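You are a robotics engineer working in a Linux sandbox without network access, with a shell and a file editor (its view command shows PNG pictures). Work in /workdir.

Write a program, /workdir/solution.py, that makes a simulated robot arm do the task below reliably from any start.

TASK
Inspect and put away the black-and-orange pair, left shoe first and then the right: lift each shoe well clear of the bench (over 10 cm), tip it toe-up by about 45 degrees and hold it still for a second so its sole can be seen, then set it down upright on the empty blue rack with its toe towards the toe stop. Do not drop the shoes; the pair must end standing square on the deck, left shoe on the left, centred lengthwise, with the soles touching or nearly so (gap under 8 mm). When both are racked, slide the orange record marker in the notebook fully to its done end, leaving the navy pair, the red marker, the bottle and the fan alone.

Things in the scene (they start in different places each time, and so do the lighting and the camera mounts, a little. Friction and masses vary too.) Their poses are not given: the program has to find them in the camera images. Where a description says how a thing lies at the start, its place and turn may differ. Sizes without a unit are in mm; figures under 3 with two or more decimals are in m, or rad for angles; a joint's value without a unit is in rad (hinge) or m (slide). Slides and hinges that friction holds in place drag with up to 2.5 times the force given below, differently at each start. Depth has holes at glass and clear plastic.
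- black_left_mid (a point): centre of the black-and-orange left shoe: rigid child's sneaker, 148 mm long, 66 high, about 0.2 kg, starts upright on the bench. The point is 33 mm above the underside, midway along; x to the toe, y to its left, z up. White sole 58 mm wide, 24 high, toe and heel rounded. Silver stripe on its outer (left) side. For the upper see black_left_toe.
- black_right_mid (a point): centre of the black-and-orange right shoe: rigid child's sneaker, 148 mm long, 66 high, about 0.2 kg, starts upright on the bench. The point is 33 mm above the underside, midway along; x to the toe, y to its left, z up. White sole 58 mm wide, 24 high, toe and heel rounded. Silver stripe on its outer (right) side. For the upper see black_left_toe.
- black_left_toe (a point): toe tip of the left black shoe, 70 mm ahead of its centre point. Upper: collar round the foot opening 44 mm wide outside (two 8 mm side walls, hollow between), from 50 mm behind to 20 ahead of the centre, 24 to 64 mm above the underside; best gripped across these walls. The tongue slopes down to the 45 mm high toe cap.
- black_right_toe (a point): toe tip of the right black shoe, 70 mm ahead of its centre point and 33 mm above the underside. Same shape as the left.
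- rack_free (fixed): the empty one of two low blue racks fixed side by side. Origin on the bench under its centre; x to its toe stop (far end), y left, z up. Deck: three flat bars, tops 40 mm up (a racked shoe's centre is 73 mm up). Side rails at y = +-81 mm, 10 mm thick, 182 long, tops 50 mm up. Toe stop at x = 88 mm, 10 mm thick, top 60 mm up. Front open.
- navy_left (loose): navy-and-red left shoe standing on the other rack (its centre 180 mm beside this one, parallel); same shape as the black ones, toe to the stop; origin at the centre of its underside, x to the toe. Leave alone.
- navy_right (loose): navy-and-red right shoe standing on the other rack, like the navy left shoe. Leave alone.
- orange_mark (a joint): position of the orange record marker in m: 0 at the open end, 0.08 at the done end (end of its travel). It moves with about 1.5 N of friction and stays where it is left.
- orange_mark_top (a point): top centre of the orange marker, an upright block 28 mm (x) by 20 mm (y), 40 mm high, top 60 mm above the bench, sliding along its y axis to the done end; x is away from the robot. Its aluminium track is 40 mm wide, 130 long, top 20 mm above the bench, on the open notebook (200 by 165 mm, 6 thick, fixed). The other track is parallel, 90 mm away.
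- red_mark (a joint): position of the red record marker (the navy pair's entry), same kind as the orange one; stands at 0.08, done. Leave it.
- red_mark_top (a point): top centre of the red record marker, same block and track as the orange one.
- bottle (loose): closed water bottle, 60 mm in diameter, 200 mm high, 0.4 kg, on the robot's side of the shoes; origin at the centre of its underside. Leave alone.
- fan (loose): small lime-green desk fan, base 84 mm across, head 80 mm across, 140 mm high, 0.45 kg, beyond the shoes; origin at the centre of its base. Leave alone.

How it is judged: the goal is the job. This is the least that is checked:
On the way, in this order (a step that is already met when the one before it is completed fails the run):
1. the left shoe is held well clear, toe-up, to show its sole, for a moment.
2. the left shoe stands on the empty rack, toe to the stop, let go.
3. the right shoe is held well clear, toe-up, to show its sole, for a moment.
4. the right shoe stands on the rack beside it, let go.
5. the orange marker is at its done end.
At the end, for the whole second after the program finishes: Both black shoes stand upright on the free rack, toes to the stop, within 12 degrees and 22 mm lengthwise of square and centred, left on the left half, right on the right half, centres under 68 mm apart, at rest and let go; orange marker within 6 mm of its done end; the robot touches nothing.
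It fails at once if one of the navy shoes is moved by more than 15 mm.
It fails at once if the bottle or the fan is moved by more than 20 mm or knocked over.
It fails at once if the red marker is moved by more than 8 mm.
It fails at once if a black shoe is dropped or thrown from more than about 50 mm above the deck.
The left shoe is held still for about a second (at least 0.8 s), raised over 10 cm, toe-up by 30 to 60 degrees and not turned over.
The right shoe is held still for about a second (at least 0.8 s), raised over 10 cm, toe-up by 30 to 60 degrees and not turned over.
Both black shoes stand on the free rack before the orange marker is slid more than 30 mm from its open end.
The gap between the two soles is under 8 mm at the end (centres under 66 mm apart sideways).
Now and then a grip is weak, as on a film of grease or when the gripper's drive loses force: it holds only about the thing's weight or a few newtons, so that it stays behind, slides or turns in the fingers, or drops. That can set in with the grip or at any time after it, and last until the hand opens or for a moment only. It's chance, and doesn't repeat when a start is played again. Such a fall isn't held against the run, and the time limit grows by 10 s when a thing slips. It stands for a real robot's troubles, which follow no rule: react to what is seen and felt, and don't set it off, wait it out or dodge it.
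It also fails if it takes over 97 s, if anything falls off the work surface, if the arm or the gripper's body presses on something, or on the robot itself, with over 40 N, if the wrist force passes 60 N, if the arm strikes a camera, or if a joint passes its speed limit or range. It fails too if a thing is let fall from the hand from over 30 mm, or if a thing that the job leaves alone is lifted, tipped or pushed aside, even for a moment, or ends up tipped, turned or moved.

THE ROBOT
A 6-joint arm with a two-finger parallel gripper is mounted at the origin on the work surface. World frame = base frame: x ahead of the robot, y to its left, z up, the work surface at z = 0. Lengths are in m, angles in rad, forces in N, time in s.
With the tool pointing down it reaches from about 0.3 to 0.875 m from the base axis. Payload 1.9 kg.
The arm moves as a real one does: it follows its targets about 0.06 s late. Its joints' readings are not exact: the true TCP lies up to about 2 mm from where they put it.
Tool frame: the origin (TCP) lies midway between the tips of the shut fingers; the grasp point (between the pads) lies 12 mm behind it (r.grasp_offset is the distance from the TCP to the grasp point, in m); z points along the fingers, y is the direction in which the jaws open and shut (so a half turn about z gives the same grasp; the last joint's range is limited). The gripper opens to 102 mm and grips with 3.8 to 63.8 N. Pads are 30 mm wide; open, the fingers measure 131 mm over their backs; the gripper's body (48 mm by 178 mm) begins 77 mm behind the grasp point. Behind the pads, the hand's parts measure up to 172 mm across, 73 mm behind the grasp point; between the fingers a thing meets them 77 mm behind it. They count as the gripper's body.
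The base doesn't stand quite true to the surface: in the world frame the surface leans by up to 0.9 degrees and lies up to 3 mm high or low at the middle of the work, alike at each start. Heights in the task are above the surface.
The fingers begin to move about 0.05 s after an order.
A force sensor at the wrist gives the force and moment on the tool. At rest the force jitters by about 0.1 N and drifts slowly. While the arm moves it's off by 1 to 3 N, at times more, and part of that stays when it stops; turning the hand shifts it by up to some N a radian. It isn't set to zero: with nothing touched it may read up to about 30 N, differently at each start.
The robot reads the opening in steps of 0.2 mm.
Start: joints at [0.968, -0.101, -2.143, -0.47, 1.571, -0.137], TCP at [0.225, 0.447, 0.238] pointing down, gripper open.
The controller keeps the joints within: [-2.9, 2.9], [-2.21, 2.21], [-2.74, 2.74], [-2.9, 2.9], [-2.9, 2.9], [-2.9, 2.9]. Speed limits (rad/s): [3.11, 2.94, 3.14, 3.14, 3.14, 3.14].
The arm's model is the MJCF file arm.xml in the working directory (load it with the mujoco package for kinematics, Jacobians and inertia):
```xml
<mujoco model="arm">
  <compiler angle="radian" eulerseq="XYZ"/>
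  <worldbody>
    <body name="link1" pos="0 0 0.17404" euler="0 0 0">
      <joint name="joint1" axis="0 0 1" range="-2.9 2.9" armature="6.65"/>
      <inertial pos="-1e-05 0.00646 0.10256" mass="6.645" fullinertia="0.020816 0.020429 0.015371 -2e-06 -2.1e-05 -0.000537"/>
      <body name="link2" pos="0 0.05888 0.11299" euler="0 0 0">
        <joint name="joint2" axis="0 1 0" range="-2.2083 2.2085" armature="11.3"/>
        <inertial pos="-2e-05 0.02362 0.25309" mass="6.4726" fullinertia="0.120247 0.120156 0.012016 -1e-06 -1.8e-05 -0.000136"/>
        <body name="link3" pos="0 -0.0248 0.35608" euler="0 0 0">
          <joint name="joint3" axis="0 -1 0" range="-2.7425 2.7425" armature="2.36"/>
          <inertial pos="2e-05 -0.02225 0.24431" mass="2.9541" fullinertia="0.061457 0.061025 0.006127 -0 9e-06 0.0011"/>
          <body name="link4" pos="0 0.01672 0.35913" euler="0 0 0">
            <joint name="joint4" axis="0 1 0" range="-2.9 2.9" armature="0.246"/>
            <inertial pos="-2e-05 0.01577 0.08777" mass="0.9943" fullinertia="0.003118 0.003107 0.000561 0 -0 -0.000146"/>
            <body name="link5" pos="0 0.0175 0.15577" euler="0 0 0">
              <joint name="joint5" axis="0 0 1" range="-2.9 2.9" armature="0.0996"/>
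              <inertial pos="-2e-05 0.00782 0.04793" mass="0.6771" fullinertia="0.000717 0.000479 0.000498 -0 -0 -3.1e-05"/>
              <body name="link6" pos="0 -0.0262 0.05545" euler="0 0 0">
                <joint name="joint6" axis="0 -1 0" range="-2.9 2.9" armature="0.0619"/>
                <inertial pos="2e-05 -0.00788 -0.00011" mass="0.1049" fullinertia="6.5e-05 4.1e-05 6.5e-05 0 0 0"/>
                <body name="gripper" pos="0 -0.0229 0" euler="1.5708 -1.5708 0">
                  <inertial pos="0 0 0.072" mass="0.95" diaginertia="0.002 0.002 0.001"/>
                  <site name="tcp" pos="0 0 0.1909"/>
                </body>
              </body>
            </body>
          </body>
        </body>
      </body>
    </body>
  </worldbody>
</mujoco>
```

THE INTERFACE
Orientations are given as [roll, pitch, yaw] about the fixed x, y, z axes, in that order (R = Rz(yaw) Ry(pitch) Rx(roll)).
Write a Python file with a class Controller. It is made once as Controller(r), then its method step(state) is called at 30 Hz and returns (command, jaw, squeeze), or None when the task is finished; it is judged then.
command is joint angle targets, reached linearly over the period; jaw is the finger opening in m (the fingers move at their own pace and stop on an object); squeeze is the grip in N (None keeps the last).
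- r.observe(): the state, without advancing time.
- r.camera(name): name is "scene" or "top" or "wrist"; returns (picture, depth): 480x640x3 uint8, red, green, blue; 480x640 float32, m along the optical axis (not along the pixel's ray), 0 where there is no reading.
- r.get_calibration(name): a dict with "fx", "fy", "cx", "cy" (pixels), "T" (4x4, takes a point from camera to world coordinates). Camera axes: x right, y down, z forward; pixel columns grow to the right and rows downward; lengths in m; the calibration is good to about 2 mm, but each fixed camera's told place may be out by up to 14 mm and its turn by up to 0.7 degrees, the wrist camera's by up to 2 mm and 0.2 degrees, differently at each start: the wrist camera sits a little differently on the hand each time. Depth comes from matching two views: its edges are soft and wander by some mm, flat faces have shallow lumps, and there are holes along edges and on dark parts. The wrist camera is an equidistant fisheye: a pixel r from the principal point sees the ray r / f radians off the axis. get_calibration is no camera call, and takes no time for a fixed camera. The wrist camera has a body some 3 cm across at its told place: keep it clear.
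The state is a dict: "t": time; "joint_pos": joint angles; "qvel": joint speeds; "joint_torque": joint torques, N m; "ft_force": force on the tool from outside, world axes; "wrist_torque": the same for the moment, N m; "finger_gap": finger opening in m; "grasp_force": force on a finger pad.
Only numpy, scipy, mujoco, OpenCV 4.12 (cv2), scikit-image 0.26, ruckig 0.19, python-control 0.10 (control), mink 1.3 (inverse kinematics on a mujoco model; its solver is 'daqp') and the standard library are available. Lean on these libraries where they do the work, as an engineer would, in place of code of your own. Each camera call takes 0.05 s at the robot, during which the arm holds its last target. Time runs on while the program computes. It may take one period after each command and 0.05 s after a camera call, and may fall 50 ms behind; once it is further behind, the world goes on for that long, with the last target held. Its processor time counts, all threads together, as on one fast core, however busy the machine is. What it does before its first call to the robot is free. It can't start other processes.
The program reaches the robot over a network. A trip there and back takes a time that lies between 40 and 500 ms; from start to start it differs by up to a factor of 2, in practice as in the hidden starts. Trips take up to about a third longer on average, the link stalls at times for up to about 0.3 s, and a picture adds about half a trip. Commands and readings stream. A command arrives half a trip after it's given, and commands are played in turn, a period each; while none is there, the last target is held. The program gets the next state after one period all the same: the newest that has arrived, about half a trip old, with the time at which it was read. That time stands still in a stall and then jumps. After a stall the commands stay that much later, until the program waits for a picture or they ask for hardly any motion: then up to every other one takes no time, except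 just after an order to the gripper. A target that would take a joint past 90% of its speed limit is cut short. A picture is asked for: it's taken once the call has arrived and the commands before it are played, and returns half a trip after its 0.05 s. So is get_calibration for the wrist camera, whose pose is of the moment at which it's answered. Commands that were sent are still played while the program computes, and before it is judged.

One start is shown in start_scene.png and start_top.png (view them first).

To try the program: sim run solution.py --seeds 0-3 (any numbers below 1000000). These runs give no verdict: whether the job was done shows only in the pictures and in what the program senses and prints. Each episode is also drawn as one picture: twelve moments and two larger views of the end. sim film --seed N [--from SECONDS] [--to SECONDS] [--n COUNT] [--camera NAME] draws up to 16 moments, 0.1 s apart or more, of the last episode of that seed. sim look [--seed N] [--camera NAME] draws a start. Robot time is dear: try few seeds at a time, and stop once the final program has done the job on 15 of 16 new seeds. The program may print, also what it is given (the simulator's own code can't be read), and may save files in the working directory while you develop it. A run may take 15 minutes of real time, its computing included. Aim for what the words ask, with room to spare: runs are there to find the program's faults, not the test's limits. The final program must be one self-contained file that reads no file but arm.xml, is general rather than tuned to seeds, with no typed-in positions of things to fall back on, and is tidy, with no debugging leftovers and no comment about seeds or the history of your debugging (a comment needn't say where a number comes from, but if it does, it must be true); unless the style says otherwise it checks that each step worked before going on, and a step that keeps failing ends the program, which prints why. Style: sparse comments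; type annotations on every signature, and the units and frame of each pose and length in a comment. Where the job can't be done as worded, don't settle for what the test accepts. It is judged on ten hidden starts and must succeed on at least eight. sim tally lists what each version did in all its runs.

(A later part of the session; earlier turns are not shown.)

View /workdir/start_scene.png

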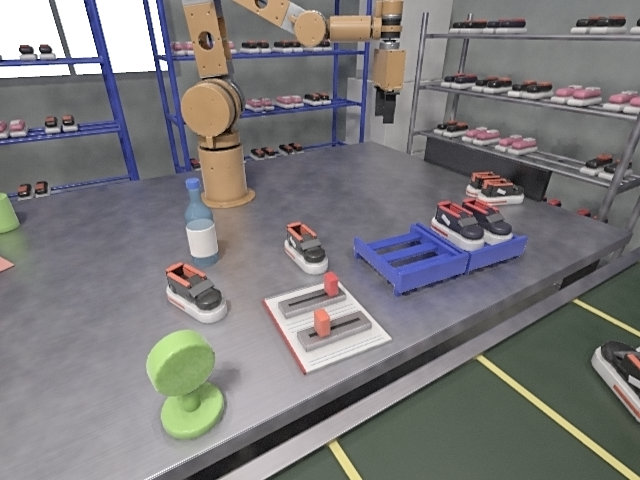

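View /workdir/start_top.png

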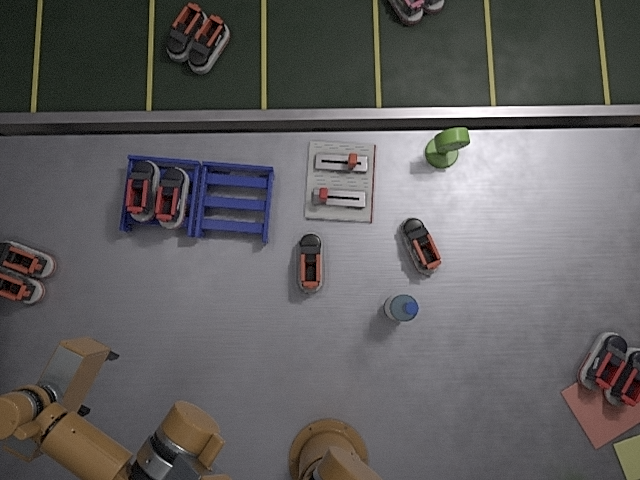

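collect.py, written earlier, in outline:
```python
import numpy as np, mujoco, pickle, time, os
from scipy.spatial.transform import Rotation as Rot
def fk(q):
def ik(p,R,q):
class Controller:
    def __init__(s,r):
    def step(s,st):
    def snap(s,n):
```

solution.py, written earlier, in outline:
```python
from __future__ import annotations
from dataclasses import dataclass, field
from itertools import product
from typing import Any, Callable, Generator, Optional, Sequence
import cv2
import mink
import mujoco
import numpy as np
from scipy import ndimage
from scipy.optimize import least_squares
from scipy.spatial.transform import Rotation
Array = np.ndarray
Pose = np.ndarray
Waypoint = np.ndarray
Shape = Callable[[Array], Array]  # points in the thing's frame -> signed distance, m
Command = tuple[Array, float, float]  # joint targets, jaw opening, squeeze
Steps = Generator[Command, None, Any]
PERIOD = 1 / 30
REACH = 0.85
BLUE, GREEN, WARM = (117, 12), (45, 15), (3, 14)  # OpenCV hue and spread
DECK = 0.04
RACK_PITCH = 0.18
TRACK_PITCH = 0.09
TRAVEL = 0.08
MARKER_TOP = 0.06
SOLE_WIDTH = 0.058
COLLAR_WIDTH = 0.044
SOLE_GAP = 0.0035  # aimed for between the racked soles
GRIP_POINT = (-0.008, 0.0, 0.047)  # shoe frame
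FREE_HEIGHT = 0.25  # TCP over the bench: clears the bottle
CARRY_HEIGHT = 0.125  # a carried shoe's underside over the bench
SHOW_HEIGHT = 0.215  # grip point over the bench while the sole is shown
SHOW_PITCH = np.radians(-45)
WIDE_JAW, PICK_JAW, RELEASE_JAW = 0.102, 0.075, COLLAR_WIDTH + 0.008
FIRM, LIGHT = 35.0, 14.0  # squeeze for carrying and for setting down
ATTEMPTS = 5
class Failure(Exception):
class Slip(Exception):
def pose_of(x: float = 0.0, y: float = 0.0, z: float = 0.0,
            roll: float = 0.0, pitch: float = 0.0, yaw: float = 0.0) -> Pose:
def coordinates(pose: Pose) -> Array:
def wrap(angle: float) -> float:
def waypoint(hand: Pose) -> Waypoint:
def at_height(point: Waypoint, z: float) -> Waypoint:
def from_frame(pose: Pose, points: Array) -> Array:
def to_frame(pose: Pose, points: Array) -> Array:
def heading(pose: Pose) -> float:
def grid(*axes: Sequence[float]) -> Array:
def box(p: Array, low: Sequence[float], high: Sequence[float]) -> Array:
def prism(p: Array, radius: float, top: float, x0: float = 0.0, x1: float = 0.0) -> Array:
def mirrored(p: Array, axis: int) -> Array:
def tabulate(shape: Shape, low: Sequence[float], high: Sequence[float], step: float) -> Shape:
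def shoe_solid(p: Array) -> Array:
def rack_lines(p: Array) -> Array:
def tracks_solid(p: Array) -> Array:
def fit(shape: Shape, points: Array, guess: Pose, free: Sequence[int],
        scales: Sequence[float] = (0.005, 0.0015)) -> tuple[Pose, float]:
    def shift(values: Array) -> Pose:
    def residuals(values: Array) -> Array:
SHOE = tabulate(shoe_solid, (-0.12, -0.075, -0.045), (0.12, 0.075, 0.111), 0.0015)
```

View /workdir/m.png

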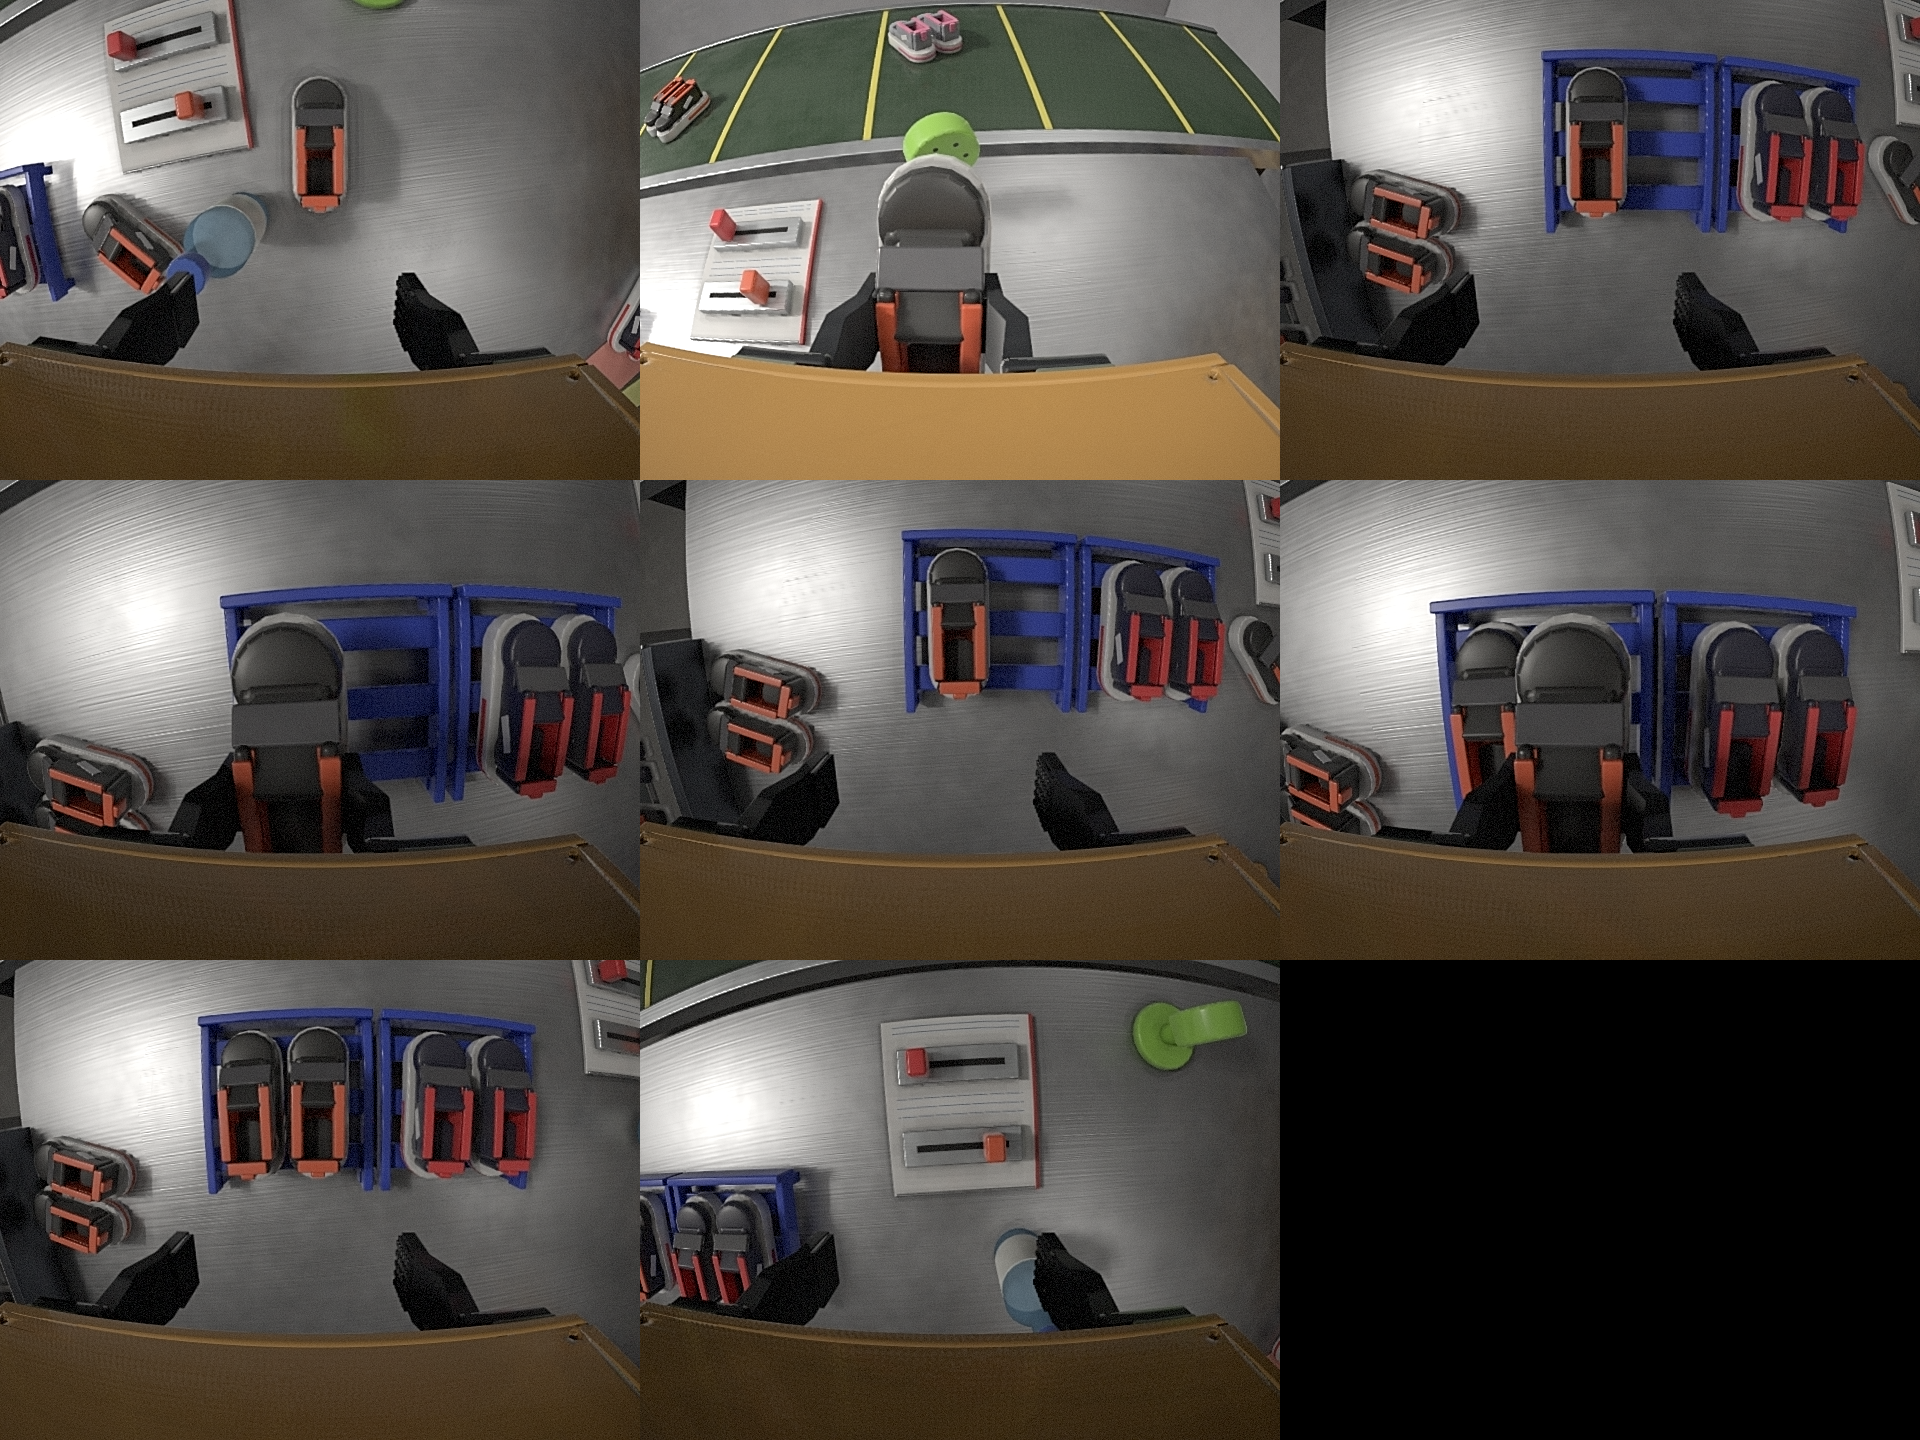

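```bash
cd /workdir; cat > lib.py <<'E'
import pickle,sys,time
from solution import *
np.set_printoptions(precision=4,suppress=True,linewidth=200)
def load(fn):
    L=pickle.load(open(fn,'rb'))
    L['L']={k:Lens(dict(zip(('fx','fy','cx','cy'),np.r_[L['lens',k][0],L['lens',k][1]])),k,2 if k else 1) for k in (True,False)}
    return L
def view(L,i,level=True):
    t,p,d,f,c,h=L['views'][i]; v=View(p,d,L['L'][f],c)
    return v.levelled() if level else v
E
cat > t3.py <<'E'
from lib import *
L=load('data/r_6372408.pkl')
v=view(L,20); ch=v.coloured(*WARM)&v.between(.045,.07)&v.near(L['layout']['book'][:3,3],.13);P=v.points[ch]
for g in clusters(P): print(len(g),outline(P[g]),np.median(v.hsv[ch][g],0),P[g,2].mean())
print(find_markers(v))
import collect
v0=view(L,0,False);B=v0.surface()
for st,tg,j,sq,h in L['states']:
    if 13.6<st['t']<16 or 22.7<st['t']<23.8:
        p,R=collect.fk(st['joint_pos']);T=np.eye(4);T[:3,:3]=R;T[:3,3]=p
        print(round(st['t'],2),(coordinates(np.linalg.inv(B)@T@FLIP)-tg),abs(st['qvel']).max().round(3))
E
python t3.py
```

```text
98 (array([0.6822, 0.027 ]), 0.02357480116188526, 0.015272517688572407, np.float64(0.0028310455688559375)) [  0.  161.  136.5] 0.059787597420412404
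88 (array([ 0.5925, -0.0414]), 0.02365409955382347, 0.015453744679689407, np.float64(3.0825311974628877)) [  6.  164.5 142. ] 0.06005498066873865
None
13.62 [ 0.0003 -0.0003  0.0026 -0.0047 -0.0037  0.0034] 0.001
13.65 [ 0.0003 -0.0003  0.0026 -0.0047 -0.0037  0.0033] 0.001
13.68 [ 0.0003 -0.0003  0.0026 -0.0047 -0.0037  0.0033] 0.001
13.72 [ 0.0003 -0.0003  0.0026 -0.0047 -0.0037  0.0033] 0.001
13.75 [ 0.0003 -0.0003  0.0026 -0.0047 -0.0037  0.0033] 0.001
13.78 [ 0.0003 -0.0003  0.0026 -0.0047 -0.0037  0.0034] 0.001
13.82 [ 0.0003 -0.0003  0.0026 -0.0047 -0.0037  0.0033] 0.001
13.85 [ 0.0003 -0.0003  0.0026 -0.0047 -0.0037  0.0033] 0.0
13.88 [ 0.0003 -0.0003  0.0026 -0.0047 -0.0037  0.0033] 0.001
13.92 [ 0.0003 -0.0003  0.0026 -0.0047 -0.0037  0.0034] 0.001
13.95 [ 0.0003 -0.0003  0.0026 -0.0047 -0.0037  0.0033] 0.001
13.98 [ 0.0003 -0.0003  0.0026 -0.0047 -0.0037  0.0033] 0.001
14.02 [ 0.0003 -0.0003  0.0026 -0.0047 -0.0037  0.0033] 0.001
14.05 [ 0.0003 -0.0003  0.0026 -0.0047 -0.0037  0.0033] 0.001
14.08 [ 0.0003 -0.0003  0.0026 -0.0046 -0.0037  0.0033] 0.0
14.12 [ 0.0003 -0.0003  0.0026 -0.0047 -0.0037  0.0033] 0.001
14.32 [ 0.0003 -0.0003  0.0026 -0.0047 -0.0037  0.0034] 0.001
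14.35 [ 0.0003 -0.0003  0.0026 -0.0047 -0.0037  0.0033] 0.001
14.38 [ 0.0003 -0.0003  0.0026 -0.0047 -0.0037  0.0033] 0.001
14.42 [ 0.0003 -0.0003  0.0026 -0.0047 -0.0037  0.0034] 0.001
14.45 [ 0.0003 -0.0003  0.0026 -0.0047 -0.0037  0.0034] 0.001
14.48 [ 0.0003 -0.0003  0.0026 -0.0047 -0.0037  0.0034] 0.001
14.52 [ 0.0003 -0.0003  0.0026 -0.0047 -0.0037  0.0033] 0.001
14.55 [ 0.0003 -0.0003  0.0026 -0.0047 -0.0037  0.0033] 0.001
14.58 [ 0.0003 -0.0003  0.0026 -0.0047 -0.0037  0.0033] 0.001
14.62 [ 0.0003 -0.0003  0.0026 -0.0048 -0.0038  0.0034] 0.001
14.65 [ 0.0003 -0.0003  0.0026 -0.0047 -0.0037  0.0034] 0.001
14.68 [ 0.0003 -0.0003  0.0026 -0.0047 -0.0037  0.0033] 0.001
14.72 [ 0.0003 -0.0003  0.0026 -0.0047 -0.0037  0.0033] 0.001
14.75 [ 0.0003 -0.0003  0.0026 -0.0047 -0.0037  0.0034] 0.001
14.78 [ 0.0003 -0.0003  0.0026 -0.0047 -0.0037  0.0033] 0.001
14.82 [ 0.0003 -0.0003  0.0026 -0.0047 -0.0037  0.0033] 0.001
14.85 [ 0.0003 -0.0003  0.0026 -0.0047 -0.0037  0.0034] 0.001
14.88 [ 0.0003 -0.0003  0.0026 -0.0047 -0.0037  0.0033] 0.0
14.92 [ 0.0003 -0.0003  0.0026 -0.0047 -0.0037  0.0033] 0.001
14.95 [ 0.0003 -0.0003  0.0026 -0.0047 -0.0037  0.0033] 0.001
14.98 [ 0.0003 -0.0003  0.0026 -0.0047 -0.0037  0.0033] 0.001
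15.02 [ 0.0003 -0.0003  0.0026 -0.0047 -0.0037  0.0033] 0.001
15.05 [ 0.0003 -0.0003  0.0026 -0.0047 -0.0038  0.0034] 0.001
15.08 [ 0.0003 -0.0003  0.0026 -0.0047 -0.0037  0.0033] 0.001
15.12 [ 0.0003 -0.0003  0.0026 -0.0047 -0.0037  0.0033] 0.001
15.15 [ 0.0003 -0.0003  0.0026 -0.0047 -0.0037  0.0033] 0.001
15.18 [ 0.0003 -0.0003  0.0026 -0.0048 -0.0037  0.0034] 0.001
15.22 [ 0.0003 -0.0003  0.0026 -0.0047 -0.0037  0.0033] 0.001
15.25 [ 0.0003 -0.0003  0.0026 -0.0047 -0.0037  0.0034] 0.001
15.28 [ 0.0003 -0.0003  0.0026 -0.0047 -0.0037  0.0033] 0.001
15.32 [ 0.0003 -0.0003  0.0026 -0.0047 -0.0037  0.0034] 0.001
15.35 [ 0.0003 -0.0003  0.0026 -0.0047 -0.0037  0.0033] 0.001
15.38 [ 0.0003 -0.0003  0.0026 -0.0047 -0.0037  0.0033] 0.001
15.42 [ 0.0003 -0.0003  0.0026 -0.0047 -0.0037  0.0034] 0.001
15.45 [ 0.0003 -0.0003  0.0026 -0.0047 -0.0037  0.0033] 0.001
15.48 [ 0.0003 -0.0003  0.0026 -0.0047 -0.0037  0.0033] 0.001
15.52 [ 0.0003 -0.0003  0.0026 -0.0047 -0.0037  0.0033] 0.001
15.55 [ 0.0003 -0.0003  0.0026 -0.0047 -0.0037  0.0033] 0.001
15.58 [ 0.0003 -0.0003  0.0026 -0.0047 -0.0037  0.0034] 0.001
15.62 [ 0.0003 -0.0003  0.0026 -0.0047 -0.0037  0.0034] 0.001
15.65 [ 0.0003 -0.0003  0.0026 -0.0047 -0.0037  0.0033] 0.001
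15.68 [ 0.0003 -0.0003  0.0026 -0.0047 -0.0037  0.0033] 0.001
15.72 [ 0.0003 -0.0003  0.0026 -0.0047 -0.0037  0.0033] 0.001
15.75 [ 0.0003 -0.0003  0.0026 -0.0048 -0.0037  0.0034] 0.0
15.78 [ 0.0003 -0.0003  0.0026 -0.0047 -0.0037  0.0034] 0.001
15.82 [ 0.0003 -0.0003  0.0026 -0.0047 -0.0037  0.0034] 0.001
15.85 [ 0.0003 -0.0003  0.0026 -0.0046 -0.0037  0.0033] 0.001
15.88 [ 0.0003 -0.0003  0.0026 -0.0047 -0.0037  0.0033] 0.002
15.92 [ 0.0003 -0.0003  0.0026 -0.0047 -0.0037  0.0033] 0.001
15.95 [ 0.0003 -0.0003  0.0026 -0.0046 -0.0037  0.0033] 0.001
15.98 [ 0.0003 -0.0003  0.0026 -0.0047 -0.0037  0.0034] 0.001
22.72 [ 0.0011  0.0007  0.0295  0.0029 -0.0043 -0.0002] 0.376
22.75 [ 0.0007  0.0004  0.0266  0.0017 -0.0027 -0.0002] 0.392
22.78 [ 0.0003  0.0001  0.0231  0.0004 -0.0012 -0.0002] 0.375
22.82 [-0.     -0.0002  0.0195 -0.0009  0.0003 -0.0001] 0.347
22.85 [-0.0003 -0.0005  0.0162 -0.0021  0.0016 -0.0001] 0.313
22.88 [-0.0006 -0.0007  0.0135 -0.003   0.0026 -0.0001] 0.277
22.92 [-0.0007 -0.0008  0.0115 -0.0035  0.0032 -0.0001] 0.247
22.95 [-0.0007 -0.0008  0.0101 -0.0035  0.0033 -0.0001] 0.22
22.98 [-0.0006 -0.0007  0.0092 -0.003   0.0028 -0.0001] 0.2
23.02 [-0.0004 -0.0005  0.0085 -0.0022  0.002  -0.0001] 0.183
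23.05 [-0.0001 -0.0003  0.0078 -0.0013  0.0011 -0.0001] 0.168
23.08 [ 0.0001 -0.0001  0.0069 -0.0005  0.0003 -0.0001] 0.152
23.12 [ 0.0003  0.      0.0058  0.0001 -0.0003 -0.0001] 0.13
23.15 [ 0.0003  0.      0.0044  0.0003 -0.0006 -0.0002] 0.107
23.18 [ 0.0004  0.      0.0031  0.0004 -0.0006 -0.0002] 0.094
23.22 [ 0.0005  0.0002  0.0022  0.0009 -0.0012 -0.0001] 0.076
23.25 [ 0.0007  0.0003  0.0017  0.0014 -0.0017 -0.0002] 0.054
23.28 [ 0.001   0.0005  0.0017  0.0023 -0.0027 -0.0003] 0.042
23.32 [ 0.001   0.0006  0.0017  0.0025 -0.003  -0.0002] 0.001
23.35 [ 0.0011  0.0006  0.0017  0.0026 -0.003  -0.0002] 0.001
23.38 [ 0.0011  0.0006  0.0017  0.0026 -0.003  -0.0003] 0.001
23.42 [ 0.001   0.0006  0.0021  0.0026 -0.003  -0.0003] 0.001
23.45 [ 0.001   0.0006  0.0025  0.0026 -0.003  -0.0003] 0.001
23.48 [ 0.001   0.0006  0.0029  0.0026 -0.003  -0.0003] 0.001
23.52 [ 0.001   0.0006  0.0033  0.0026 -0.003  -0.0002] 0.001
23.55 [ 0.0011  0.0006  0.0037  0.0026 -0.003  -0.0003] 0.008
23.58 [ 0.0011  0.0006  0.0041  0.0028 -0.0032 -0.0003] 0.017
23.62 [ 0.0013  0.0008  0.0042  0.0032 -0.0038 -0.0003] 0.038
23.65 [ 0.0015  0.0009  0.0017  0.0039 -0.0045 -0.0003] 0.05
23.68 [ 0.0017  0.0011  0.0017  0.0047 -0.0053 -0.0003] 0.046
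23.72 [ 0.0019  0.0012  0.0017  0.0053 -0.006  -0.0003] 0.04
23.75 [ 0.002   0.0014  0.0016  0.0058 -0.0065 -0.0003] 0.012
23.78 [ 0.002   0.0013  0.0017  0.0057 -0.0064 -0.0003] 0.038
```

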